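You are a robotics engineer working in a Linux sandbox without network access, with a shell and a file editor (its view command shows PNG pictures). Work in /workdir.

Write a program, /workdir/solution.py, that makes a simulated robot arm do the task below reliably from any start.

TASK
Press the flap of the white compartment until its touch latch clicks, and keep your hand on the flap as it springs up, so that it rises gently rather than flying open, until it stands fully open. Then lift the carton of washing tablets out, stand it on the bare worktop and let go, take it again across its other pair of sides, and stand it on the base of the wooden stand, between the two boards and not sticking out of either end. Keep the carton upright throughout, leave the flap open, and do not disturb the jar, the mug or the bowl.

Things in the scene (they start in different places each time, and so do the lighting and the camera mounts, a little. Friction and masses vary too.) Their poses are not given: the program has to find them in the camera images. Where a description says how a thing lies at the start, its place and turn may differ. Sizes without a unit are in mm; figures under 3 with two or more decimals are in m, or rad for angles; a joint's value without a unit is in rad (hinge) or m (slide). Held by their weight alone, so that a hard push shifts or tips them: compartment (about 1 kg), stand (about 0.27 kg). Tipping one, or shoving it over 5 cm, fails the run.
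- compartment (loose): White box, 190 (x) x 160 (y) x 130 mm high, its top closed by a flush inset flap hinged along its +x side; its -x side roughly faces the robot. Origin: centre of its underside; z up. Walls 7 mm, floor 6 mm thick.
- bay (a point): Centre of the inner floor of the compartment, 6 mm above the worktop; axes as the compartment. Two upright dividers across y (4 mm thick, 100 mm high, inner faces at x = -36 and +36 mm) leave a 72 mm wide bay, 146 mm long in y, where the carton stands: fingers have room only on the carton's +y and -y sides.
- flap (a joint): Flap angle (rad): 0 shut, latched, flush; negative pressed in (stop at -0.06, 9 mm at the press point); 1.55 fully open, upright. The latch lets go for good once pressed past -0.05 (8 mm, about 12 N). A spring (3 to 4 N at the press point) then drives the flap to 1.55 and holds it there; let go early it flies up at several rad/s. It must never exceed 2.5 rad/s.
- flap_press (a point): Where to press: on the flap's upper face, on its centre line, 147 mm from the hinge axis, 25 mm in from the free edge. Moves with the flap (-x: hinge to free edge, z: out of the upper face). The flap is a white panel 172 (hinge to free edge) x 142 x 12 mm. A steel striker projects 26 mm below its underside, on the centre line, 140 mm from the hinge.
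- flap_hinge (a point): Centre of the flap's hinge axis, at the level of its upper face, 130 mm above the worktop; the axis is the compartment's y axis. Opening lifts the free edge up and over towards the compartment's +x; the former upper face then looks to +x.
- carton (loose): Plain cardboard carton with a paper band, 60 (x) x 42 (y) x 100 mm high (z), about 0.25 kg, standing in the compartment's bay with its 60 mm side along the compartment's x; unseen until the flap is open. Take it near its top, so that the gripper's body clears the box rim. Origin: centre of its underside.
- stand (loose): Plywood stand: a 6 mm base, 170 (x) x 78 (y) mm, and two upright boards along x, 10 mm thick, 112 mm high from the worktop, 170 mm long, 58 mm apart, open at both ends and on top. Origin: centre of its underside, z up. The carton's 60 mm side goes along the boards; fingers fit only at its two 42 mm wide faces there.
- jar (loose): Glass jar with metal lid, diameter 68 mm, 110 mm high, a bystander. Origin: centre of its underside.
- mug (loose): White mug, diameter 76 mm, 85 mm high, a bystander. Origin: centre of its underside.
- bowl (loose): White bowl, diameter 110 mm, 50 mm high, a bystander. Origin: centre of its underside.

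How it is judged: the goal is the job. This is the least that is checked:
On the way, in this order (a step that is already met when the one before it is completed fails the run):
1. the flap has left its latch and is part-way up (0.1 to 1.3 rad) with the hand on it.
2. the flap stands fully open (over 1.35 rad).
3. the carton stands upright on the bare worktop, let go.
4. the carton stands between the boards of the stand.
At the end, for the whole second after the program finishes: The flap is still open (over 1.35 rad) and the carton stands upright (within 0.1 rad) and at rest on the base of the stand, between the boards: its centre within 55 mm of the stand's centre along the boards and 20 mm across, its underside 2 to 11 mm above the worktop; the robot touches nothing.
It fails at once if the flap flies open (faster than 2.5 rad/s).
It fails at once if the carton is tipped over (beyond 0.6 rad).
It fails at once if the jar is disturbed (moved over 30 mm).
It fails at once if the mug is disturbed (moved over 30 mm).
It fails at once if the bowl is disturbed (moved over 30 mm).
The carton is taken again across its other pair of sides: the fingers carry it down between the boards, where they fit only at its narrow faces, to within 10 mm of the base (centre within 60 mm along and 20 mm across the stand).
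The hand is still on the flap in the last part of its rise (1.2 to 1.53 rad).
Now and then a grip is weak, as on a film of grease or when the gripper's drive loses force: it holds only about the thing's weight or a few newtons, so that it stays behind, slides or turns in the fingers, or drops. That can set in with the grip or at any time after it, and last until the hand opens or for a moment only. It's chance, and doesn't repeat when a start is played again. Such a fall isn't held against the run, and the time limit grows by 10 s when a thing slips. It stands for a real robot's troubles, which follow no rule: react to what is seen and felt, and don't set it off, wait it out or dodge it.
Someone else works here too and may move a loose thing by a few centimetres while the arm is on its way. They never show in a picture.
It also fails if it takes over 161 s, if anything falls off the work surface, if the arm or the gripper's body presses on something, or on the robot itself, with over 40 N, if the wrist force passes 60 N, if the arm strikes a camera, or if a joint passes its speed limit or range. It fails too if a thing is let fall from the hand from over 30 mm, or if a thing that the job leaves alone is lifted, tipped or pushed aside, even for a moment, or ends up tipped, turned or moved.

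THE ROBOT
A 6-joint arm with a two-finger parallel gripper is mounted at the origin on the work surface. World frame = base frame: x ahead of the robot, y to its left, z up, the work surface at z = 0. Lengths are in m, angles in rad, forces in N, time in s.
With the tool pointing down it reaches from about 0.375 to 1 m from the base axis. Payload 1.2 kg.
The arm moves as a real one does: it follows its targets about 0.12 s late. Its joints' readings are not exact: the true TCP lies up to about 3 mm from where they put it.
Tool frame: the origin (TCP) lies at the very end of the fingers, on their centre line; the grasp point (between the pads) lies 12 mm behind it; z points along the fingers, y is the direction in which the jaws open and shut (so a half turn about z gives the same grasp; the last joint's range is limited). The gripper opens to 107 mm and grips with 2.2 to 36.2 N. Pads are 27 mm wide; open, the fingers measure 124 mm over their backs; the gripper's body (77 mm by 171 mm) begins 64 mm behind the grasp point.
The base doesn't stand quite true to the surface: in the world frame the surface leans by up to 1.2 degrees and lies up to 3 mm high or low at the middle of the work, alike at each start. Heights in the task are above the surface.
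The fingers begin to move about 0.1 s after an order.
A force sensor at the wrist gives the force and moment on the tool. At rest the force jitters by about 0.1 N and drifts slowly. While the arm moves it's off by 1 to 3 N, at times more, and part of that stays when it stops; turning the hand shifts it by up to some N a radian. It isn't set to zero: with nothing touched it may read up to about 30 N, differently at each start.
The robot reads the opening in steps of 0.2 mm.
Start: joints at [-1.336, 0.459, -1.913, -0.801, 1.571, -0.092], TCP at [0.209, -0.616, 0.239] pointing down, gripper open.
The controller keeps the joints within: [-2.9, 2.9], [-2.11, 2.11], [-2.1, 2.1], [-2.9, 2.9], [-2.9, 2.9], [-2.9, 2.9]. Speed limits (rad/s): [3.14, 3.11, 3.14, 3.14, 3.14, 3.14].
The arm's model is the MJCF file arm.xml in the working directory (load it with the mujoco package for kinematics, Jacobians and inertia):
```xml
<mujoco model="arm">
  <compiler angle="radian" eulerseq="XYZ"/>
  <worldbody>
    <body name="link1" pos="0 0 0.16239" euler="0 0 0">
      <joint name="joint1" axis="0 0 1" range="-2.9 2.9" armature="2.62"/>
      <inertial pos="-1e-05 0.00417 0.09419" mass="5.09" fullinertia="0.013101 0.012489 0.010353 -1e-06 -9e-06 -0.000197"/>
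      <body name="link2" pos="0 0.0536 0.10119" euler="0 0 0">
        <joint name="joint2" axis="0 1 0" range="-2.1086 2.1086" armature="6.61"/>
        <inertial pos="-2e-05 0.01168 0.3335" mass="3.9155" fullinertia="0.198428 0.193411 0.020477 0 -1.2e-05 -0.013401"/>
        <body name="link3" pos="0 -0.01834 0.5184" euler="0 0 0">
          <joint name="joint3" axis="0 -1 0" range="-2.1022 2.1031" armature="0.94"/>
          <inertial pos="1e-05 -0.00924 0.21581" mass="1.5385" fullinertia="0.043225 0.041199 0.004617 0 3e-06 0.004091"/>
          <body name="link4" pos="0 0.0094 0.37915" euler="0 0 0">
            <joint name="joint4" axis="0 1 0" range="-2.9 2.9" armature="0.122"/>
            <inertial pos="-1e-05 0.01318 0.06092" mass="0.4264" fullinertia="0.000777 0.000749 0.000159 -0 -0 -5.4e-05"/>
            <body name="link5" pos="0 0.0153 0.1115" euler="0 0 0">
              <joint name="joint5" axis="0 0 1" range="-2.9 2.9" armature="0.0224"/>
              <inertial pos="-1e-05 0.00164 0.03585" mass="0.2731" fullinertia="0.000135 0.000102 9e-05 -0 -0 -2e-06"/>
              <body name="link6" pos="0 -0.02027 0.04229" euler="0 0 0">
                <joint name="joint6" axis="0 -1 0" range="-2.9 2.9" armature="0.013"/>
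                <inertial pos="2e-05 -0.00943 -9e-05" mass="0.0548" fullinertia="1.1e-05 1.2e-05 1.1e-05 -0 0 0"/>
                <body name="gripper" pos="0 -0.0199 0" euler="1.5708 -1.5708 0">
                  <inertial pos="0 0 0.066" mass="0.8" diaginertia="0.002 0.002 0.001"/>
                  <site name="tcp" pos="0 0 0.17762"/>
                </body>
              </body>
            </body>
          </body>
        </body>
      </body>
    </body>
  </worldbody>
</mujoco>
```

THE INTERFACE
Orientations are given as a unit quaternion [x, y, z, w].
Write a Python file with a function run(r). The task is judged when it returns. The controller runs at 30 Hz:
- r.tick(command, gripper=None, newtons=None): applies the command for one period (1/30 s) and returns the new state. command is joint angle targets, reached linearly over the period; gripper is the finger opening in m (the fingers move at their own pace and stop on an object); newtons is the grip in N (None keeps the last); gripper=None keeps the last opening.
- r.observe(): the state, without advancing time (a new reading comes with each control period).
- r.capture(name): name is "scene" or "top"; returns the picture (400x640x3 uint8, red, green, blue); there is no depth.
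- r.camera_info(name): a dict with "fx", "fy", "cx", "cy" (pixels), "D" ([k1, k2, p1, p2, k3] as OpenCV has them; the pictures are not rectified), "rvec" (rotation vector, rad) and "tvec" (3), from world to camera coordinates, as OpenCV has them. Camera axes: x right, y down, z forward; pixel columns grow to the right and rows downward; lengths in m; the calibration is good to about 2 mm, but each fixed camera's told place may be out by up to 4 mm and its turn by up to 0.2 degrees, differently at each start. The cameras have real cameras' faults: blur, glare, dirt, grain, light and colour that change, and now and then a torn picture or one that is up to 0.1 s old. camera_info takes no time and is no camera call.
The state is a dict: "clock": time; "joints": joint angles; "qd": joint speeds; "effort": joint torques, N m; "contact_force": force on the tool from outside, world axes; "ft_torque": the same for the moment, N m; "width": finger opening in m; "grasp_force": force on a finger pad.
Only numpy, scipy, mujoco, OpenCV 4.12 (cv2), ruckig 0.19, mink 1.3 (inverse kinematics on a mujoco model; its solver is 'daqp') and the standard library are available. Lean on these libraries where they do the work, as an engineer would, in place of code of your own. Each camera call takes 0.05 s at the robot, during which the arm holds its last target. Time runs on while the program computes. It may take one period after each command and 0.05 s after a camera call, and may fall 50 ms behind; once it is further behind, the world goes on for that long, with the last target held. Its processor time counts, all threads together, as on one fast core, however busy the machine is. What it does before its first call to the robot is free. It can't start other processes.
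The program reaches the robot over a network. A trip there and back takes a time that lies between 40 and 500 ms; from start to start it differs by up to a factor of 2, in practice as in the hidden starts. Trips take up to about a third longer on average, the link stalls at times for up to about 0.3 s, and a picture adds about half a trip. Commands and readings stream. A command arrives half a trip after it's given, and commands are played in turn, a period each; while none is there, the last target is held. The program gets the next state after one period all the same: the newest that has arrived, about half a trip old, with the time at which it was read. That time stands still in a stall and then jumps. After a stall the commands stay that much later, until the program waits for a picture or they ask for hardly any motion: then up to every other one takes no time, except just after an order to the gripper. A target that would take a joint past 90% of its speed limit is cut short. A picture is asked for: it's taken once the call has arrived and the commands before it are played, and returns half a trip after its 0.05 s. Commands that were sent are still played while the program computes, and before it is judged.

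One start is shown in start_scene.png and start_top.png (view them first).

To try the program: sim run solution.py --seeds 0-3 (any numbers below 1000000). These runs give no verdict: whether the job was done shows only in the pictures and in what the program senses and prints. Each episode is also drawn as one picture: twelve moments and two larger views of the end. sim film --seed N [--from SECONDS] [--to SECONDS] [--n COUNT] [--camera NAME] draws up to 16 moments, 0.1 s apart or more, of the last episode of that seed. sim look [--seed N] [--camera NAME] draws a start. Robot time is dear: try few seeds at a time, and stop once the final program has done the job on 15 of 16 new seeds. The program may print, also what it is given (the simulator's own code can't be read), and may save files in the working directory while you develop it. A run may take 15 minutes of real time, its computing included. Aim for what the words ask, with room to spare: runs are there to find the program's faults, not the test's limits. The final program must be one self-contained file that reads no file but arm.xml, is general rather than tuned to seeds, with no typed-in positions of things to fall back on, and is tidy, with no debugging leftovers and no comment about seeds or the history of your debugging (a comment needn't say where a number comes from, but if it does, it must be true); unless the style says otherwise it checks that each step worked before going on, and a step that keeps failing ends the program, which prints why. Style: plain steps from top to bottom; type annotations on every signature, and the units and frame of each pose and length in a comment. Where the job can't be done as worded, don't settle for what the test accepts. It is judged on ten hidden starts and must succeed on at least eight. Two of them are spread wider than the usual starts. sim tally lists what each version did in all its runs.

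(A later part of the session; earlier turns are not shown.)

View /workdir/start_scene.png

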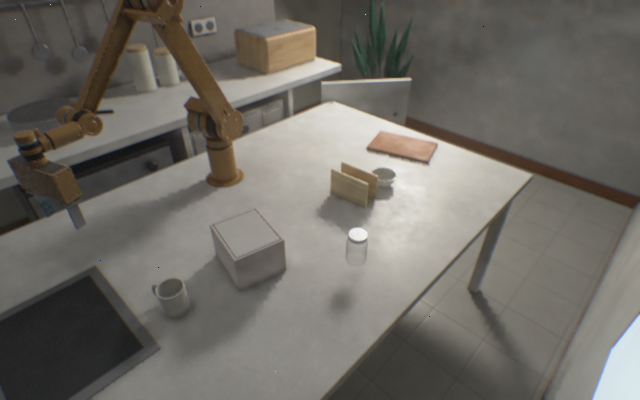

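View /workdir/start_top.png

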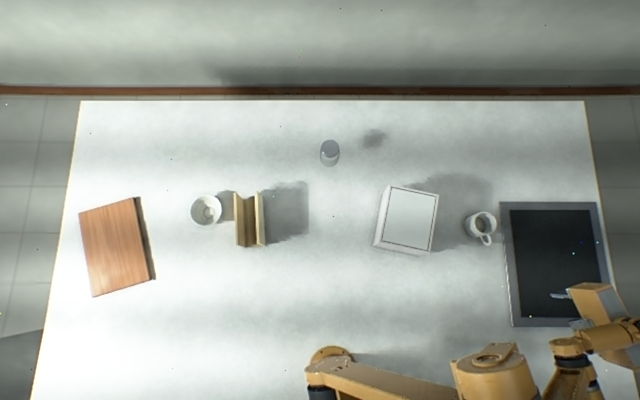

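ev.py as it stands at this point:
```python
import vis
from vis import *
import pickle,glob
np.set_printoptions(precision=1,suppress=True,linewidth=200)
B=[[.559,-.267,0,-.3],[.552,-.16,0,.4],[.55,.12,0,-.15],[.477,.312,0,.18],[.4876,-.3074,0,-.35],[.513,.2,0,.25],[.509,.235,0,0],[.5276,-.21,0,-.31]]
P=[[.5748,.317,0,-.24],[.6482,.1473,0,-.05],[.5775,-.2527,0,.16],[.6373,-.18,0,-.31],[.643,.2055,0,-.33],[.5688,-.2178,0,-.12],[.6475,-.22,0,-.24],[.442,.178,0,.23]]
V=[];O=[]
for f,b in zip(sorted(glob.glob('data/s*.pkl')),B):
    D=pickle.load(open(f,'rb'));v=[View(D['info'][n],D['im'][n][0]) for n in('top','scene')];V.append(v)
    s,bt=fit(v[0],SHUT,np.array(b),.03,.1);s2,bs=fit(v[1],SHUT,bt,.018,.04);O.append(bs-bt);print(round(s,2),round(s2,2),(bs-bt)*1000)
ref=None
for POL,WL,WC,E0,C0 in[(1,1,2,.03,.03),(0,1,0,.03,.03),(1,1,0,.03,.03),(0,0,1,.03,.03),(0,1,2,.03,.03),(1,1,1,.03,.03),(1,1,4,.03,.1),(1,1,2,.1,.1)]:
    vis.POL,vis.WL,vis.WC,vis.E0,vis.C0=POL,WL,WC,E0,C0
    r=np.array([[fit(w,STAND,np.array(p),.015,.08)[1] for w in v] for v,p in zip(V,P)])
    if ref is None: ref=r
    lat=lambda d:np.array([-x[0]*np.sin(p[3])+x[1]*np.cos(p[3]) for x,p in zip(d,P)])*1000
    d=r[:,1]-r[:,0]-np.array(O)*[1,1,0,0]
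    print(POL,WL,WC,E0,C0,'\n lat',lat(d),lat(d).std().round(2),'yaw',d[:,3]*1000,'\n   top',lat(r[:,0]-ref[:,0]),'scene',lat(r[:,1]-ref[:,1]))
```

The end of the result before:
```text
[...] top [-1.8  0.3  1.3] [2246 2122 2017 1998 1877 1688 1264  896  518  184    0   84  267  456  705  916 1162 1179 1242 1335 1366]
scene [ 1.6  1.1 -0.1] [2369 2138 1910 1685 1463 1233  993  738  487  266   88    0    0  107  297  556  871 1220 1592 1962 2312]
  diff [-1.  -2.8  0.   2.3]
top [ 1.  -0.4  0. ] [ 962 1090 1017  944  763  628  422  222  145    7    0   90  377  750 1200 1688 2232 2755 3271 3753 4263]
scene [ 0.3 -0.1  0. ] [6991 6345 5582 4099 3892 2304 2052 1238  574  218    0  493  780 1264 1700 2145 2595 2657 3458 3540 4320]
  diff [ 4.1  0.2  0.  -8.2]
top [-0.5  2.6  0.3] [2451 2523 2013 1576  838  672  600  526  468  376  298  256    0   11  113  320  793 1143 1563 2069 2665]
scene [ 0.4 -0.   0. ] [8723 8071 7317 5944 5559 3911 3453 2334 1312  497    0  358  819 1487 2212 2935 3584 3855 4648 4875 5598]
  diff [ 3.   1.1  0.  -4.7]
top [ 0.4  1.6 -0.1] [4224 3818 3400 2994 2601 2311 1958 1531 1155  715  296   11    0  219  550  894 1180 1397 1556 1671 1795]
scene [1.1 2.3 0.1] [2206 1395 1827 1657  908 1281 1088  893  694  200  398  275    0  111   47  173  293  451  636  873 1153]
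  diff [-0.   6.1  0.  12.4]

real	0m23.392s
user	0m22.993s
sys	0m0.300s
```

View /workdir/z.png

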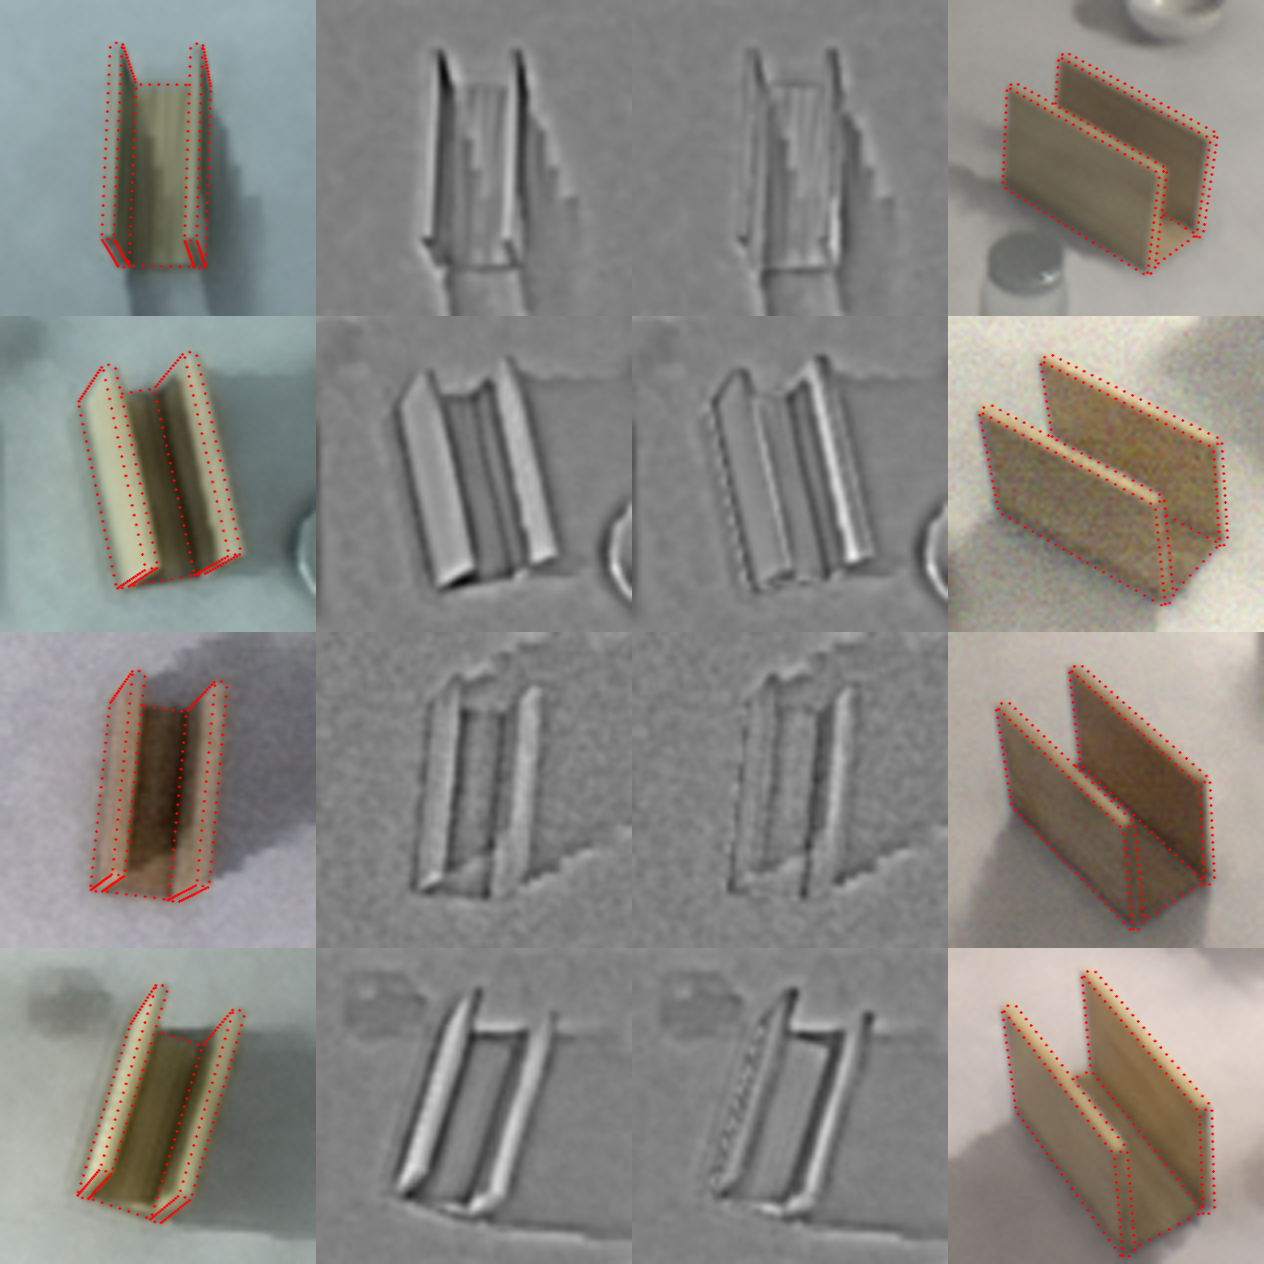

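```bash
cd /workdir; cat > part1.py <<'E'
"""Open the touch-latch compartment gently and move its carton, by way of the worktop, into the stand.

Unless a comment says otherwise, lengths are in m, angles in rad, forces in N and times in s, and
everything is in the worktop frame: the robot's base frame, leaned so that the worktop is z = 0.
A thing's pose is [x, y, z, yaw] of the centre of its underside.
A hand pose is [x, y, z, yaw, lean] of the TCP: the fingers point down, the jaws open along the
yawed y axis, and lean turns the hand about that axis (negative tips its body towards -x).
"""
from __future__ import annotations

from collections.abc import Callable, Iterable, Iterator, Sequence
from dataclasses import dataclass
from typing import Any

import cv2
import mink
import mujoco
import numpy as np
import ruckig
from scipy.spatial.transform import Rotation

Array = np.ndarray
Line = tuple[Array, Array]  # the two ends of a line, m

PERIOD = 1 / 30  # s
CAMERAS = ("top", "scene")

# The worktop frame in the base frame (rad, m), measured by touching the worktop at four places.
WORKTOP_AXES = Rotation.from_rotvec([0.0045, 0.011, 0.0]).as_matrix()
WORKTOP_ORIGIN = np.array([0.0, 0.0, 0.0032])


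class Failure(Exception):
    """A step that cannot be done; the message says why."""


# ---------------------------------------------------------------- geometry

def turn(yaw: float, pitch: float = 0.0) -> Array:
    """Rotation matrix for a yaw about z and then a pitch about the new y (rad)."""
    c, s, cp, sp = np.cos(yaw), np.sin(yaw), np.cos(pitch), np.sin(pitch)
    return np.array([[c * cp, -s, c * sp], [s * cp, c, s * sp], [-sp, 0.0, cp]])


def place(pose: Array, points: Array | Sequence[Any]) -> Array:
    """Points (m) from the frame of a thing at `pose` to the worktop frame."""
    return np.asarray(points) @ turn(pose[3]).T + pose[:3]


def local(pose: Array, point: Array) -> Array:
    """A point (m) from the worktop frame to the frame of a thing at `pose`."""
    return (point[:3] - pose[:3]) @ turn(pose[3])


def nearest_yaw(yaw: float, wanted: float) -> float:
    """The yaw, give or take half turns, that is nearest to the wanted one (rad)."""
    return wanted + (yaw - wanted + np.pi / 2) % np.pi - np.pi / 2


def bearing(pose: Array) -> float:
    """Direction (rad) from the robot's base to a pose."""
    return float(np.arctan2(pose[1], pose[0]))


def at_height(pose: Array, z: float) -> Array:
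    """The same pose at height z (m)."""
    return np.r_[pose[:2], z, pose[3:]]


@dataclass
class Block:
    """A cuboid: centre (m), half sizes (m) and axes (columns), in the frame of whatever holds it."""
    centre: Array
    half: Array
    axes: Array

    def moved(self, axes: Array, origin: Array) -> Block:
        """The block in the outer frame, given its own frame's axes and origin (m) there."""
        return Block(axes @ self.centre + origin, self.half, axes @ self.axes)

    def edges(self) -> list[Line]:
        signs = np.array([[x, y, z] for x in (-1, 1) for y in (-1, 1) for z in (-1, 1)])
        corners = self.centre + (signs * self.half) @ self.axes.T
        return [(corners[i], corners[i | bit]) for i in range(8) for bit in (1, 2, 4) if not i & bit]

    def hides(self, points: Array, eye: Array) -> Array:
        """Which points (m) have this block between them and the eye (m)."""
        start, ray = (points - self.centre) @ self.axes, (eye - points) @ self.axes + 1e-12
        half = self.half - 0.0002
        a, b = (-half - start) / ray, (half - start) / ray
        return np.minimum(a, b).max(1).clip(min=0) < np.maximum(a, b).min(1).clip(max=1)


def block(x: Sequence[float], y: Sequence[float], z: Sequence[float]) -> Block:
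    """A block from its extents in mm."""
    extents = np.array([x, y, z]) / 1000
    return Block(extents.mean(1), np.ptp(extents, axis=1) / 2, np.eye(3))


def rectangle(x: float, y: float, z: float) -> list[Line]:
    """The sides of a level, centred rectangle with half sizes x, y at height z, all in mm."""
    corners = np.array([[x, y, z], [-x, y, z], [-x, -y, z], [x, -y, z]]) / 1000
    return list(zip(corners, np.roll(corners, 1, axis=0)))


class Shape:
    """How a thing looks, in its own frame: solids, and points along its edges and dark seams."""

    def __init__(self, name: str, solids: list[Block], edges: list[Line], seams: Sequence[Line] = (),
                 brown: bool = False, spacing: float = 0.008) -> None:
        self.name, self.solids, self.brown = name, solids, brown
        points, along, seam = [], [], []
        for k, (a, b) in enumerate([*edges, *seams]):
            length = np.linalg.norm(b - a)
            count = max(1, round(length / spacing))  # spacing in m
            points += [a + (b - a) * (i + 0.5) / count for i in range(count)]
            along += [(b - a) / length] * count
            seam += [k >= len(edges)] * count
        self.points, self.along, self.seam = np.array(points), np.array(along), np.array(seam)

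    def blocks(self, pose: Array) -> list[Block]:
        """Its solids in the worktop frame."""
        return [solid.moved(turn(pose[3]), pose[:3]) for solid in self.solids]


# Sizes from the task, each in the thing's own frame: mm in block() and rectangle(), otherwise m.
HINGE = np.array([0.086, 0.0, 0.130])
FLAP_OPEN = 1.55  # rad
RIM = 0.130  # height of the compartment
BOARD_TOP = 0.112  # height of the stand
FLOOR = 0.006  # thickness of the compartment's floor and of the stand's base
SHELL = block((-95, 95), (-80, 80), (0, 130))
WALLS = [*(block((88 * s, 95 * s), (-80, 80), (0, 130)) for s in (-1, 1)),
         *(block((-95, 95), (73 * s, 80 * s), (0, 130)) for s in (-1, 1)),
         *(block((36 * s, 40 * s), (-73, 73), (0, 106)) for s in (-1, 1))]
FLAP = block((-172, 0), (-71, 71), (-12, 0)).moved(turn(0.0, FLAP_OPEN), HINGE)
BOARDS = [block((-85, 85), (29 * s, 39 * s), (0, 112)) for s in (-1, 1)]
PACK = block((-30, 30), (-21, 21), (0, 100))

SHUT_BOX = Shape("compartment", [SHELL], SHELL.edges(), rectangle(87, 72, 130), spacing=0.012)
OPEN_BOX = Shape("open compartment", [*WALLS, FLAP, block((-95, 95), (-80, 80), (0, 6))],
                 [*SHELL.edges(), *rectangle(88, 73, 130), *FLAP.edges()], spacing=0.012)
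STAND = Shape("stand", [*BOARDS, block((-85, 85), (-39, 39), (0, 6))],
              [*BOARDS[0].edges(), *BOARDS[1].edges(), *rectangle(85, 29, 6)], brown=True)
CARTON = Shape("carton", [PACK], PACK.edges(), brown=True, spacing=0.005)


# ---------------------------------------------------------------- the arm

FAST = (0.30, 0.8)  # m/s, m/s^2
CAREFUL = (0.10, 0.4)
TRAVEL_HEIGHT = 0.36  # TCP height that clears the open flap
WIDE = 0.107  # finger opening

# The room the arm takes in a picture: mm in each link's frame.
LINK_BLOCKS = [("link2", block((-45, 45), (-30, 70), (0, 520))),
               ("link3", block((-70, 70), (-110, 130), (-70, 70))),
               ("link3", block((-30, 30), (-40, 20), (0, 380))),
               ("link4", block((-36, 36), (-50, 50), (-36, 180))),
               ("gripper", block((-32, 32), (-32, 32), (-70, 25))),
               ("gripper", block((-42, 42), (-89, 89), (15, 105)))]


class Arm:
    """The robot, commanded by hand poses."""

    def __init__(self, robot: Any) -> None:
        self.robot = robot
        self.model = mujoco.MjModel.from_xml_path("arm.xml")
        self.data = mujoco.MjData(self.model)
        self.solver = mink.Configuration(self.model)
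        self.task = mink.FrameTask("tcp", "site", position_cost=1.0, orientation_cost=0.5)
        self.state = robot.observe()
        self.joints = np.array(self.state["joints"])  # last command, rad
        self.pose = self.hand_pose(self.joints)  # last command
        self.parked = at_height(self.pose, TRAVEL_HEIGHT)  # out of both cameras' way

    def hand_pose(self, joints: Array) -> Array:
        """The hand pose for joint angles (rad)."""
        self.data.qpos[:] = joints
        mujoco.mj_kinematics(self.model, self.data)
        site = self.data.site("tcp")
        axes = WORKTOP_AXES.T @ site.xmat.reshape(3, 3)
        return np.r_[(site.xpos - WORKTOP_ORIGIN) @ WORKTOP_AXES,
                     np.arctan2(axes[0, 1], -axes[1, 1]), -np.arcsin(axes[2, 0])]

    def solve(self, pose: Array) -> Array:
        """Joint angles (rad) for a hand pose."""
        axes = WORKTOP_AXES @ turn(pose[3], pose[4]) @ np.diag([1.0, -1.0, -1.0])
        self.task.set_target(mink.SE3.from_rotation_and_translation(
            mink.SO3.from_matrix(axes), WORKTOP_AXES @ pose[:3] + WORKTOP_ORIGIN))
        swing = bearing(pose) - bearing(self.pose)
        self.solver.update(self.joints + [swing, 0, 0, 0, 0, swing - (pose[3] - self.pose[3])])
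        for _ in range(50):
            self.solver.integrate_inplace(mink.solve_ik(self.solver, [self.task], 1.0, "daqp", 1e-6), 1.0)
            if np.abs(self.task.compute_error(self.solver)).max() < 2e-5:
                return self.solver.q.copy()
        raise Failure(f"the hand cannot reach {pose.round(3)}")

    def blocks(self) -> list[Block]:
        """The room that the arm takes now, fingers included."""
        self.hand_pose(self.joints)
        gap = self.state["width"] * 500  # half the opening, mm
        fingers = [("gripper", block((-16, 16), (s * (gap - 1), s * (gap + 12)), (100, 180))) for s in (-1, 1)]
        return [part.moved(WORKTOP_AXES.T @ self.data.body(link).xmat.reshape(3, 3),
                           (self.data.body(link).xpos - WORKTOP_ORIGIN) @ WORKTOP_AXES)
                for link, part in LINK_BLOCKS + fingers]

    def sensed_pose(self) -> Array:
        return self.hand_pose(self.state["joints"])

    def step(self, pose: Array) -> None:
        """Command a hand pose for one period."""
        self.joints, self.pose = self.solve(pose), np.array(pose)
        self.state = self.robot.tick(self.joints)

    def hold(self, seconds: float) -> list[dict[str, Any]]:
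        """Stand still for a time on the robot's clock; returns the states read."""
        states, end = [], self.state["clock"] + seconds
        while self.state["clock"] < end:
            self.state = self.robot.tick(self.joints)
            states.append(self.state)
        return states

    def settle(self) -> Array:
        """Wait until the readings show the arm at rest on its target; returns the force (N) there."""
        for _ in range(45):
            self.hold(PERIOD / 2)
            if np.abs(self.state["qd"]).max() < 0.004 and np.abs(self.state["joints"] - self.joints).max() < 0.002:
                break
        return np.mean([state["contact_force"] for state in self.hold(0.15)], axis=0)

    def fingers(self, width: float, newtons: float | None = None) -> None:
        """Order a finger opening (m) without waiting for it."""
        self.state = self.robot.tick(self.joints, width, newtons)

    def line(self, pose: Array, pace: tuple[float, float] = FAST) -> None:
        """Move in a straight line to a hand pose."""
        for waypoint in self.path(pose, pace):
            self.step(waypoint)

    def path(self, pose: Array, pace: tuple[float, float]) -> Iterator[Array]:
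        """Hand poses, a period apart, on a straight line; a turn of 1 rad counts as 0.2 m."""
        change = pose - self.pose
        length = max(np.linalg.norm(change[:3]), 0.2 * np.abs(change[3:]).max())
        start = self.pose
        return (start + change * share for share in profile(length, *pace))

    def travel(self, pose: Array) -> None:
        """Rise, and swing the empty hand round to travel height above a hand pose."""
        self.line(at_height(self.pose, TRAVEL_HEIGHT))
        goal = at_height(pose, TRAVEL_HEIGHT)
        start, end = self.joints, self.solve(goal)
        for share in profile(np.abs((end - start) * [1, 1, 1, 0.6, 0.6, 0.6]).max(), 1.2, 2.0):
            self.state = self.robot.tick(start + (end - start) * share)
        self.joints, self.pose = end, goal


def profile(length: float, speed: float, acceleration: float) -> list[float]:
    """The share of a way covered after each period, from rest to rest (all in m or all in rad)."""
    if length < 1e-6:
        return [1.0]
    limits, trajectory = ruckig.InputParameter(1), ruckig.Trajectory(1)
    limits.target_position = [length]
    limits.max_velocity, limits.max_acceleration, limits.max_jerk = [speed], [acceleration], [6 * acceleration]
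    ruckig.Ruckig(1).calculate(limits, trajectory)
    times = np.linspace(0, trajectory.duration, int(trajectory.duration / PERIOD) + 2)[1:]
    return [trajectory.at_time(t)[0][0] / length for t in times]


# ---------------------------------------------------------------- seeing

PLAN_STEP = 0.003  # m per cell of the plan: the worktop within reach, seen from straight above
PLAN = np.stack(np.meshgrid(np.arange(0.2, 1.0, PLAN_STEP), np.arange(-0.72, 0.72, PLAN_STEP), indexing="ij"), -1)


class View:
    """One picture, with its camera and the maps that shapes are matched against."""

    def __init__(self, info: dict[str, Any], picture: Array, hiding: list[Block]) -> None:
        self.info, self.hiding = info, hiding
        axes = cv2.Rodrigues(np.asarray(info["rvec"], float))[0]
        self.axes, self.shift = axes @ WORKTOP_AXES, axes @ WORKTOP_ORIGIN + info["tvec"]  # worktop to camera
        self.eye = -self.axes.T @ self.shift
        # Dividing by the worktop's own colour takes out the lighting and the white balance.
        small = cv2.medianBlur(cv2.resize(picture, None, fx=0.25, fy=0.25, interpolation=cv2.INTER_AREA), 35)
        light = cv2.resize(cv2.blur(small.astype(np.float32) + 5, (5, 5)), picture.shape[1::-1])
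        colour = cv2.GaussianBlur(picture.astype(np.float32), (0, 0), 0.6) / light
        self.grey = colour.mean(2)
        self.brown = cv2.GaussianBlur(colour[..., 0] - colour[..., 2], (0, 0), 0.8)
        self.slope = np.dstack([cv2.Sobel(channel, -1, *order, scale=1 / 8)
                                for channel in (self.grey, self.brown) for order in ((1, 0), (0, 1))])
        bend = cv2.Laplacian(self.grey, -1, ksize=3, scale=1 / 4)
        self.dark_line = (bend - np.hypot(self.slope[..., 0], self.slope[..., 1])).clip(min=0)

    def project(self, points: Array) -> Array:
        """Pixels of points (m)."""
        x, y, depth = np.moveaxis(points @ self.axes.T + self.shift, -1, 0)
        x, y = x / depth, y / depth
        k1, k2, p1, p2, k3 = self.info["D"]
        r2 = x * x + y * y
        radial = 1 + r2 * (k1 + r2 * (k2 + r2 * k3))
        u = x * radial + 2 * p1 * x * y + p2 * (r2 + 2 * x * x)
        v = y * radial + 2 * p2 * x * y + p1 * (r2 + 2 * y * y)
        return np.stack([u * self.info["fx"] + self.info["cx"], v * self.info["fy"] + self.info["cy"]], -1).astype("f4")

    def plan(self, image: Array, z: float) -> Array:
        """An image-sized map, resampled onto the plan at height z (m)."""
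        return cv2.remap(image, self.project(np.dstack([PLAN, np.full(PLAN.shape[:2], z)])), None, cv2.INTER_LINEAR)

    def outline(self, blocks: list[Block]) -> Array:
        """Mask of the pixels that blocks cover."""
        mask = np.zeros(self.grey.shape, np.uint8)
        for part in blocks:
            hull = cv2.convexHull(self.project(np.concatenate(part.edges())))
            cv2.fillConvexPoly(mask, np.round(hull * 16).astype(np.int32), 1, cv2.LINE_8, 4)
        return mask

    def match(self, shape: Shape, pose: Array, shifts: Array, others: Sequence[Block]) -> tuple[Array, float]:
        """Evidence for a shape at `pose` plus each shift (m), and the most there could be."""
        points, solids = place(pose, shape.points), shape.blocks(pose)
        seen = ~np.any([part.hides(points, self.eye) for part in (*solids, *others, *self.hiding)], axis=0)
        if seen.sum() < 4:
            return np.zeros(len(shifts)), 0.0
        points, seam = points[seen], shape.seam[seen]
        pixels = self.project(points)
        along = self.project(points + 0.01 * shape.along[seen] @ turn(pose[3]).T) - pixels
        weight = np.linalg.norm(along, axis=1) + 1e-6
        tx, ty = along.T / weight
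        per_metre = np.stack([self.project(points + 0.02 * axis) - pixels for axis in np.eye(3)]) / 0.02
        shifted = pixels + np.tensordot(shifts.astype("f4"), per_metre, 1)

        slope = cv2.remap(self.slope, shifted, None, cv2.INTER_LINEAR)
        edge = (np.abs(slope[..., 1] * tx - slope[..., 0] * ty) - np.abs(slope[..., 0] * tx + slope[..., 1] * ty))
        if seam.any():
            edge = np.where(seam, cv2.remap(self.dark_line, shifted, None, cv2.INTER_LINEAR), edge)
            weight = np.where(seam, 2 * weight, weight)
        edge = edge.clip(min=0)
        evidence, most = edge / (edge + 0.03) @ weight, weight.sum()
        if shape.brown:  # along its outline, the inner side must be the browner one
            mask, normal = self.outline(solids).astype("f4"), np.stack([-ty, tx], 1)
            left, right = (cv2.remap(mask, (pixels + side * normal)[None], None, cv2.INTER_NEAREST)[0]
                           for side in (1.5, -1.5))
            rise = (slope[..., 3] * tx - slope[..., 2] * ty) * (left - right)
            evidence = evidence + 2 * rise / (np.abs(rise) + 0.03) @ weight
            most += 2 * np.abs(left - right) @ weight
        return evidence, float(most)


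def search(views: Sequence[View], shape: Shape, guesses: Sequence[Array], others: Sequence[Block],
           reach: float, swing: float, step: float, yaw_step: float) -> tuple[float, Array]:
    """Best common change [dx, dy, 0, dyaw] of each view's guess, on a grid, and its score (0 to 1)."""
    side = step * np.arange(-round(reach / step), round(reach / step) + 1)
    shifts = np.stack(np.meshgrid(side, side, [0.0]), -1).reshape(-1, 3)
    best = (0.0, np.zeros(4))
    for yaw in yaw_step * np.arange(-round(swing / yaw_step), round(swing / yaw_step) + 1):
        evidence, most = zip(*(view.match(shape, guess + [0, 0, 0, yaw], shifts, others)
                               for view, guess in zip(views, guesses)))
        scores = sum(evidence) / (sum(most) + 10)
        if scores.max() > best[0]:
            best = (float(scores.max()), np.r_[shifts[scores.argmax()], yaw])
    return best


def fit(views: Sequence[View], shape: Shape, guesses: Sequence[Array], reach: float, swing: float,
        others: Sequence[Block] = ()) -> tuple[float, Array]:
    """Coarse-to-fine search within reach (m) and swing (rad) of the guesses: score and change."""
    yaw_step = 0.005 / np.abs(shape.points[:, :2]).max()
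    change = np.zeros(4)
    for grid in ((reach, swing, 0.003, yaw_step), (0.003, 0.7 * yaw_step, 0.0005, yaw_step / 6)):
        score, more = search(views, shape, [guess + change for guess in guesses], others, *grid)
        change = change + more
    return score, change


def peaks(scores: Array, count: int) -> list[tuple[int, ...]]:
    """The plan cells of the highest well-separated maxima."""
    cells = np.argwhere((scores == cv2.dilate(scores, np.ones((31, 31)))) & (scores > 0))
    return sorted(map(tuple, cells), key=lambda cell: -scores[cell])[:count]


def seam_guesses(view: View) -> list[Array]:
    """Poses at which all four sides of the shut flap's seam look dark."""
    lines = view.plan(view.dark_line / (view.dark_line + 0.03), RIM)
    lines = cv2.GaussianBlur(lines, (0, 0), 0.8) - cv2.GaussianBlur(lines, (0, 0), 4)
    lines = cv2.resize(cv2.dilate(lines, np.ones((2, 2))), None, fx=0.5, fy=0.5, interpolation=cv2.INTER_NEAREST)
    yaws, scores = np.arange(-np.pi / 2, np.pi / 2, 0.06), []
    for yaw in yaws:
        sides = []
        for side in rectangle(87, 72, 0):
            ends = (np.array(side) @ turn(yaw).T)[:, 1::-1] / (2 * PLAN_STEP) + 20
            kernel = cv2.line(np.zeros((41, 41), "f4"), *np.round(ends * 16).astype(int), 1.0, 1, cv2.LINE_8, 4)
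            sides.append(cv2.filter2D(lines, -1, kernel / kernel.sum()))
        scores.append(np.min(sides, axis=0) + np.mean(sides, axis=0))
    best = np.argmax(scores, axis=0)
    return [np.r_[PLAN[::2, ::2][cell], 0.0, yaws[best[cell]]] for cell in peaks(np.max(scores, axis=0), 3)]


def brown_guesses(view: View, size: float, count: int) -> list[Array]:
    """Poses of the brownest patches of about this radius (m)."""
    brown = view.plan(view.brown.clip(0, 0.35), 0.06)
    blobs = cv2.GaussianBlur(brown, (0, 0), size / PLAN_STEP) - cv2.GaussianBlur(brown, (0, 0), 2.5 * size / PLAN_STEP)
    return [np.r_[PLAN[cell], 0.0, bearing(PLAN[cell])] for cell in peaks(blobs, count)]


def best_fit(view: View, shape: Shape, guesses: Iterable[Array], reach: float, swing: float,
             others: Sequence[Block] = ()) -> tuple[float, Array]:
    """Score and pose of the best fit near any of the guesses."""
    fits = [(*fit([view], shape, [guess], reach, swing, others), guess) for guess in guesses]
    score, change, guess = max(fits, key=lambda found: found[0], default=(0.0, 0.0, np.zeros(4)))
    return score, guess + change


def look(arm: Arm, name: str) -> View:
    """Take a picture with the arm at rest."""
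    picture = arm.robot.capture(name)
    return View(arm.robot.camera_info(name), picture, arm.blocks())

E
cat > t1.py <<'E'
def run(r):
    arm=Arm(r); arm.fingers(0.0,30)
    top=look(arm,'top'); look(arm,'scene')
    s,box=best_fit(top,SHUT_BOX,seam_guesses(top),.012,.08); box[3]=nearest_yaw(box[3],bearing(box)); print(s,box,r.observe()['clock'])
    def on(th,d):
        p=HINGE+turn(0,th)@[-d,0,0]+[.0135,0,0]
        return np.r_[place(box,p),box[3],0]
    h=at_height(on(0,.16),RIM+.008); arm.travel(h); arm.line(h); look(arm,'scene'); look(arm,'top'); f0=arm.settle()
    while arm.state['contact_force'][2]-f0[2]<15 and arm.pose[2]>RIM-.014: arm.step(arm.pose-[0,0,.0025/30,0,0])
    arm.hold(1)
    arm.line(on(0,.16),(.03,.2))
    for u in profile(1.55,.5,1.): arm.step(on(1.55*u,.16-.015*u))
    arm.line(arm.pose+np.r_[turn(box[3])@[.025,0,0],0,0],(.03,.2))
    arm.fingers(.09)
    arm.travel(arm.parked); look(arm,'top'); look(arm,'scene')
E
cat > wrap.py <<'E'

_run=run
def run(r):
    import pickle,zlib,traceback,time
    class P:
        def __init__(s): s.log=[];s.pics=[];s.q=None;s.t=0
        def tick(s,q,*a,**k):
            st=r.tick(q,*a,**k);s.q=np.array(q);s.t=st['clock'];s.log.append((s.q,a,st));return st
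        def observe(s): return r.observe()
        def camera_info(s,n): return r.camera_info(n)
        def capture(s,n):
            im=r.capture(n);s.pics.append((n,im,s.q,r.observe()));return im
    p=P();key='%08x'%zlib.crc32(np.array(r.camera_info('top')['tvec']).tobytes());print('key',key)
    info={n:r.camera_info(n) for n in('top','scene')}
    def save(): pickle.dump(dict(log=p.log,pics=p.pics,info=info),open('runs/%s.pkl'%key,'wb'))
    import builtins
    globals()['print']=lambda *a,**k: builtins.print('[%.1f]'%p.t,*a,**k)
    try: _run(p)
    finally: save()
E
mkdir -p runs; cat part1.py t1.py wrap.py > dev.py
cat > ev2.py <<'E'
from part1 import *
import pickle,glob,time
np.set_printoptions(precision=4,suppress=True,linewidth=200)
for f in sorted(glob.glob('data/s*.pkl')):
    D=pickle.load(open(f,'rb'));t=time.time();T,S=[View(D['info'][n],D['im'][n][0],[]) for n in CAMERAS];t1=time.time()
    g=seam_guesses(T);s,b=best_fit(T,SHUT_BOX,g,.012,.08);s2,d=fit([S],SHUT_BOX,[b],.021,.04);t2=time.time()
    s3,st=best_fit(T,STAND,brown_guesses(T,.035,2),.03,1.5);s4,e=fit([S],STAND,[st],.021,.08)
    print(np.array([s,best_fit(T,SHUT_BOX,g[1:],.012,.08)[0],s2,s3,s4]).round(2),b,(d*1000).round(1),(e*1000).round(1),np.diff([t,t1,t2,time.time()]).round(2))
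E
OMP_NUM_THREADS=1 python ev2.py && time sim run dev.py --seeds 0-2
```

```text
[0.69 0.34 0.45 0.54 0.53] [ 0.559  -0.267   0.     -0.3108] [-0.5  1.   0.   8.8] [-0.5 -3.   0.  19.6] [0.1  1.33 0.95]
[0.64 0.19 0.48 0.29 0.24] [ 0.552  -0.1605  0.      0.4004] [ 5. -8.  0.  0.] [24.  12.5  0.   0. ] [0.06 1.02 0.7 ]
[0.59 0.26 0.36 0.59 0.58] [ 0.54    0.131   0.     -0.1483] [-12.    7.    0.   17.5] [-10.    5.    0.  -29.4] [0.04 0.99 0.71]
[0.7  0.31 0.33 0.59 0.55] [0.4765 0.3115 0.     0.1867] [-4.   4.5  0.  -8.8] [ -5.    3.    0.  -29.4] [0.04 1.03 0.77]
[0.69 0.28 0.51 0.25 0.25] [ 0.487  -0.3075  0.     -0.3445] [ 2.  -2.5  0.   0. ] [24. 24.  0. 98.] [0.04 1.03 0.88]
[0.65 0.39 0.35 0.32 0.2 ] [0.513  0.2    0.     0.2541] [ -0.5   2.    0.  -17.5] [24.   1.5  0.   0. ] [0.05 1.19 0.9 ]
[0.67 0.29 0.37 0.57 0.56] [ 0.5095  0.235   0.     -0.002 ] [-3.5  3.5  0.   0. ] [2.5 4.  0.  0. ] [0.05 1.24 0.94]
[0.67 0.36 0.48 0.58 0.56] [ 0.528  -0.21    0.     -0.3108] [ -2.5   4.    0.  -17.5] [0.  5.  0.  9.8] [0.05 1.39 0.9 ]
seed 0: stopped at 4.98 s: the program stopped with an error, or used up its computing time (4.98 s, 0.33 s of it while the program computed)
  peaks (forces smoothed over 0.04 s; joint_speed as a share of its limit): {'wrist_N': 1.88, 'joint_speed': 0.38}
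  printed:
    Traceback (most recent call last):
      File "/workdir/dev.py", line 451, in run
        try: _run(p)
             ~~~~^^^
      File "/workdir/dev.py", line 426, in run
        h=at_height(on(0,.16),RIM+.008); arm.travel(h); arm.line(h); look(arm,'scene'); look(arm,'top'); f0=arm.settle()
                                                        ~~~~~~~~^^^
      File "/workdir/dev.py", line 240, in line
        self.step(waypoint)
        ~~~~~~~~~^^^^^^^^^^
      File "/workdir/dev.py", line 214, in step
        self.joints, self.pose = self.solve(pose), np.array(pose)
                                 ~~~~~~~~~~^^^^^^
      File "/workdir/dev.py", line 198, in solve
        raise Failure(f"the hand cannot reach {pose.round(3)}")
    program.Failure: the hand cannot reach [ 0.48   0.14   0.346 -0.148  0.   ]
    key b5348b29
    [0.0] 0.5911679863929749 [ 0.54        0.131       0.         -0.14834019] 1.5417
seed 1: stopped at 4.76 s: the program stopped with an error, or used up its computing time (4.76 s, 0.29 s of it while the program computed)
  peaks (forces smoothed over 0.04 s; joint_speed as a share of its limit): {'wrist_N': 1.12, 'joint_speed': 0.36}
  printed:
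    Traceback (most recent call last):
      File "/workdir/dev.py", line 451, in run
        try: _run(p)
             ~~~~^^^
      File "/workdir/dev.py", line 426, in run
        h=at_height(on(0,.16),RIM+.008); arm.travel(h); arm.line(h); look(arm,'scene'); look(arm,'top'); f0=arm.settle()
                                                        ~~~~~~~~^^^
      File "/workdir/dev.py", line 240, in line
        self.step(waypoint)
        ~~~~~~~~~^^^^^^^^^^
      File "/workdir/dev.py", line 214, in step
        self.joints, self.pose = self.solve(pose), np.array(pose)
                                 ~~~~~~~~~~^^^^^^
      File "/workdir/dev.py", line 198, in solve
        raise Failure(f"the hand cannot reach {pose.round(3)}")
    program.Failure: the hand cannot reach [ 0.496 -0.184  0.303  0.4    0.   ]
    key 8c6a0c06
    [0.0] 0.6431935429573059 [ 0.552      -0.1605      0.          0.40043174] 1.5667
seed 2: stopped at 5.63 s: the program stopped with an error, or used up its computing time (5.63 s, 0.33 s of it while the program computed)
  peaks (forces smoothed over 0.04 s; joint_speed as a share of its limit): {'wrist_N': 3.09, 'joint_speed': 0.38}
  printed:
    Traceback (most recent call last):
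      File "/workdir/dev.py", line 451, in run
        try: _run(p)
             ~~~~^^^
      File "/workdir/dev.py", line 426, in run
        h=at_height(on(0,.16),RIM+.008); arm.travel(h); arm.line(h); look(arm,'scene'); look(arm,'top'); f0=arm.settle()
                                                        ~~~~~~~~^^^
      File "/workdir/dev.py", line 240, in line
        self.step(waypoint)
        ~~~~~~~~~^^^^^^^^^^
      File "/workdir/dev.py", line 214, in step
        self.joints, self.pose = self.solve(pose), np.array(pose)
                                 ~~~~~~~~~~^^^^^^
      File "/workdir/dev.py", line 198, in solve
        raise Failure(f"the hand cannot reach {pose.round(3)}")
    program.Failure: the hand cannot reach [0.417 0.301 0.328 0.187 0.   ]
    key cd3959d9
    [0.0] 0.7052565217018127 [0.4765     0.312      0.         0.18674753] 1.7417
seed 0 drawn, picture: /workdir/pics/film_13_0.png
seed 1 drawn, picture: /workdir/pics/film_13_1.png
seed 2 drawn, picture: /workdir/pics/film_13_2.png
3 run

real	0m18.870s
user	0m0.050s
sys	0m0.017s
```

```bash
cd /workdir; cat > k2.py <<'E'
import numpy as np, probe, mujoco
from part1 import turn
np.set_printoptions(precision=3,suppress=True,linewidth=200)
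q=np.array([-1.336,.459,-1.913,-.801,1.571,-.092]);A=[];Z=[-2.9,-7.57,-5.08,1.04]
for x,y in[(.35,-.4),(.84,-.3),(.84,.3),(.35,.4)]:
    for i in range(5):q=probe.ik([x,y,0,np.arctan2(y,x)],q)
    p=probe.fk(q);print(p,probe.d.site_xmat[0][[2,5,8]],q);A.append([1,*p[:2]])
c=np.linalg.lstsq(A,Z,rcond=None)[0];print(c,A@c-Z)
m,d=probe.m,probe.d
def ik(p,yaw,lean,inw):
    t=turn(yaw,lean)@[0,0,-1.];w=np.array(p)-.19752*t
    q1=np.arctan2(w[1],w[0])
    from scipy.optimize import least_squares
    R=turn(yaw,lean)@np.diag([-1.,1,-1] if inw else [1.,-1,-1])
    def f(q):
        d.qpos[:]=q;mujoco.mj_kinematics(m,d);return np.r_[d.site_xpos[0]-p,(d.site_xmat[0].reshape(3,3)-R).ravel()*.3]
    r=least_squares(f,[q1,.8,-1.5,2.2,-1.57,0] if inw else [q1,.6,-1.8,-.8,1.57,0],method='lm');f(r.x);return r.x if r.cost<1e-9 else r.x*np.nan
print(ik([.5,0,.1],0,0,1))
from part1 import FLAP
for r in(.48,.56,.7):
  for psi in(-.8,-.4,0,.4,.8):
    row=[]
    for a in(.35,.45,.55,.65):
        z=.136-(.076*np.cos(a)-.0385*np.sin(a));box=np.array([r,0,0])
        q=ik(box+turn(psi)@[.012*np.sin(a),0,z],psi,-a,1)
        F=FLAP.moved(turn(psi),box);b=d.body('link4');R=b.xmat.reshape(3,3)
        pts=np.array([[0,y,0] for y in np.linspace(-.02,.02,5)]+[[0,.0153,s] for s in np.linspace(0,.15,10)])@R.T+b.xpos
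        dist=np.linalg.norm((np.abs((pts-F.centre)@F.axes)-F.half).clip(min=0),axis=1).min()
        q2=ik(box+turn(psi)@[0,0,z+.15],psi,-a,1)
        row.append('a%.2f z%.0f d%.0f q3 %.2f q4 %.2f'%(a,z*1000,dist*1000,q[2],q2[3]))
    print(r,psi,' | '.join(row))
for r in(.4,.45,.5,.55,.6,.62,.65,.7):print(r,[ik([r,0,z],0,0,1)[3].round(2) for z in(.07,.21,.36)],[ik([r,0,z],0,0,0)[2].round(2) for z in(.07,.21,.36)])
E
python k2.py
cat > t2.py <<'E'
def run(r):
    s=r.observe();q=s['joints'].copy()
    def mv(g,v):
        nonlocal q,s
        a=q.copy()
        for u in profile(np.abs(g-a).max(),v,2): q=a+(g-a)*u;s=r.tick(q)
    mv(np.array([-1.336,.4,-1.6,-.43,1.571,0]),1)
    mv(np.array([-1.336,.5,-1.5,2.2,-1.571,0]),1.5)
    mv(np.array([-.7,.55,-1.4,2.3,-1.571,1.57]),1.5)
    r.capture('scene');r.capture('top')
    k=0
    while q[3]<2.89:
        q[3]+=.06/30;s=r.tick(q);k+=1
        if k%15==0:print(s['joints'][3].round(3),s['effort'][3].round(2),s['contact_force'].round(1))
    r.capture('scene');r.capture('top')
E
cat part1.py t2.py wrap.py > dev.py; sim run dev.py --seeds 0
```

```text
[ 0.403 -0.461 -0.009] [-0.011  0.012 -1.   ] [-0.949  0.898 -2.102 -1.414  1.569 -0.098]
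[ 0.84 -0.3   0.  ] [ 0. -0. -1.] [-0.41   1.127 -1.23  -0.786  1.571 -0.067]
[0.84 0.3  0.  ] [-0. -0. -1.] [ 0.276  1.127 -1.23  -0.786  1.571 -0.067]
[ 0.403  0.461 -0.009] [-0.011 -0.012 -1.   ] [ 0.754  0.898 -2.102 -1.414  1.569 -0.098]
[  4.045 -12.345   4.239] [ 0.017 -0.027  0.027 -0.017]
[-0.12   0.868 -1.537  2.307 -1.571 -0.12 ]
0.48 -0.8 a0.35 z78 d23 q3 -1.76 q4 2.23 | a0.45 z84 d45 q3 -1.80 q4 2.16 | a0.55 z91 d67 q3 -1.84 q4 2.09 | a0.65 z99 d89 q3 -1.88 q4 2.02
0.48 -0.4 a0.35 z78 d31 q3 -1.82 q4 2.15 | a0.45 z84 d45 q3 -1.88 q4 2.05 | a0.55 z91 d66 q3 -1.94 q4 1.95 | a0.65 z99 d88 q3 -2.00 q4 1.85
0.48 0 a0.35 z78 d30 q3 -1.84 q4 2.13 | a0.45 z84 d50 q3 -1.91 q4 2.03 | a0.55 z91 d73 q3 -1.98 q4 1.92 | a0.65 z99 d96 q3 -2.04 q4 1.82
0.48 0.4 a0.35 z78 d32 q3 -1.82 q4 2.18 | a0.45 z84 d55 q3 -1.88 q4 2.09 | a0.55 z91 d79 q3 -1.93 q4 2.01 | a0.65 z99 d103 q3 -1.99 q4 1.92
0.48 0.8 a0.35 z78 d86 q3 -1.76 q4 2.29 | a0.45 z84 d107 q3 -1.79 q4 2.24 | a0.55 z91 d128 q3 -1.83 q4 2.19 | a0.65 z99 d148 q3 -1.86 q4 2.15
0.56 -0.8 a0.35 z78 d24 q3 -1.51 q4 2.36 | a0.45 z84 d45 q3 -1.55 q4 2.28 | a0.55 z91 d67 q3 -1.60 q4 2.20 | a0.65 z99 d88 q3 -1.64 q4 2.12
0.56 -0.4 a0.35 z78 d31 q3 -1.57 q4 2.26 | a0.45 z84 d45 q3 -1.64 q4 2.16 | a0.55 z91 d66 q3 -1.71 q4 2.05 | a0.65 z99 d88 q3 -1.77 q4 1.94
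0.56 0 a0.35 z78 d30 q3 -1.60 q4 2.24 | a0.45 z84 d50 q3 -1.67 q4 2.13 | a0.55 z91 d73 q3 -1.74 q4 2.02 | a0.65 z99 d96 q3 -1.82 q4 1.90
0.56 0.4 a0.35 z78 d30 q3 -1.57 q4 2.29 | a0.45 z84 d53 q3 -1.64 q4 2.20 | a0.55 z91 d77 q3 -1.70 q4 2.10 | a0.65 z99 d101 q3 -1.76 q4 2.00
0.56 0.8 a0.35 z78 d80 q3 -1.50 q4 2.40 | a0.45 z84 d100 q3 -1.55 q4 2.35 | a0.55 z91 d120 q3 -1.59 q4 2.29 | a0.65 z99 d140 q3 -1.62 q4 2.23
0.7 -0.8 a0.35 z78 d24 q3 -0.95 q4 2.66 | a0.45 z84 d44 q3 -1.02 q4 2.56 | a0.55 z91 d66 q3 -1.08 q4 2.47 | a0.65 z99 d88 q3 -1.15 q4 2.37
0.7 -0.4 a0.35 z78 d30 q3 -1.04 q4 2.54 | a0.45 z84 d45 q3 -1.14 q4 2.42 | a0.55 z91 d66 q3 -1.23 q4 2.29 | a0.65 z99 d88 q3 -1.31 q4 2.16
0.7 0 a0.35 z78 d30 q3 -1.07 q4 2.51 | a0.45 z84 d50 q3 -1.18 q4 2.38 | a0.55 z91 d73 q3 -1.27 q4 2.24 | a0.65 z99 d96 q3 -1.36 q4 2.11
0.7 0.4 a0.35 z78 d29 q3 -1.04 q4 2.57 | a0.45 z84 d52 q3 -1.13 q4 2.45 | a0.55 z91 d76 q3 -1.22 q4 2.33 | a0.65 z99 d99 q3 -1.30 q4 2.21
0.7 0.8 a0.35 z78 d73 q3 -0.94 q4 2.70 | a0.45 z84 d92 q3 -1.01 q4 2.62 | a0.55 z91 d112 q3 -1.07 q4 2.54 | a0.65 z99 d131 q3 -1.12 q4 2.46
0.4 [np.float64(2.05), np.float64(2.35), np.float64(2.7)] [np.float64(-2.69), np.float64(-2.55), np.float64(-2.28)]
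0.45 [np.float64(2.15), np.float64(2.43), np.float64(2.76)] [np.float64(-2.55), np.float64(-2.44), np.float64(-2.19)]
0.5 [np.float64(2.26), np.float64(2.51), np.float64(2.83)] [np.float64(-2.42), np.float64(-2.32), np.float64(-2.09)]
0.55 [np.float64(2.37), np.float64(2.6), np.float64(2.92)] [np.float64(-2.29), np.float64(-2.2), np.float64(-1.99)]
0.6 [np.float64(2.48), np.float64(2.71), np.float64(3.02)] [np.float64(-2.15), np.float64(-2.07), np.float64(-1.87)]
0.62 [np.float64(2.54), np.float64(2.76), np.float64(3.08)] [np.float64(-2.1), np.float64(-2.02), np.float64(-1.83)]
0.65 [np.float64(2.62), np.float64(2.84), np.float64(3.18)] [np.float64(-2.01), np.float64(-1.94), np.float64(-1.75)]
0.7 [np.float64(2.79), np.float64(3.02), np.float64(nan)] [np.float64(-1.87), np.float64(-1.8), np.float64(-1.62)]
seed 0: ran (20.01 s)
  peaks (forces smoothed over 0.04 s; joint_speed as a share of its limit): {'wrist_N': 0.66, 'joint_speed': 0.48}
  printed:
    key b5348b29
    [7.7] 2.3 1.65 [  3.9   7.8 -14.3]
    [8.2] 2.325 1.64 [  3.6   7.5 -13.8]
    [8.7] 2.355 1.69 [  4.1   7.7 -14.2]
    [9.2] 2.384 1.73 [  3.7   7.6 -14. ]
    [9.8] 2.414 1.77 [  4.    7.4 -14.2]
    [10.2] 2.442 1.81 [  3.4   7.7 -14.3]
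    [10.7] 2.471 1.85 [  3.8   7.4 -13.4]
    [11.3] 2.504 1.89 [  3.3   7.2 -14.2]
    [11.8] 2.533 1.92 [  3.9   7.1 -14.1]
    [12.2] 2.563 1.98 [  3.6   8.2 -14.1]
    [12.8] 2.594 1.99 [  3.4   7.7 -13.8]
    [13.2] 2.623 2.04 [  3.6   7.6 -14.4]
    [13.8] 2.653 2.07 [  3.9   7.8 -14.2]
    [14.2] 2.681 2.1 [  3.7   7.6 -14.2]
    [14.8] 2.713 2.13 [  3.6   7.5 -14.3]
    [15.2] 2.742 2.15 [  3.9   7.6 -14.2]
    [15.7] 2.771 2.17 [  4.2   7.9 -13.8]
    [16.2] 2.801 2.21 [  3.7   7.5 -14.1]
    [16.8] 2.833 2.25 [  3.5   8.  -14.3]
seed 0 drawn, picture: /workdir/pics/film_14_0.png
1 run
```

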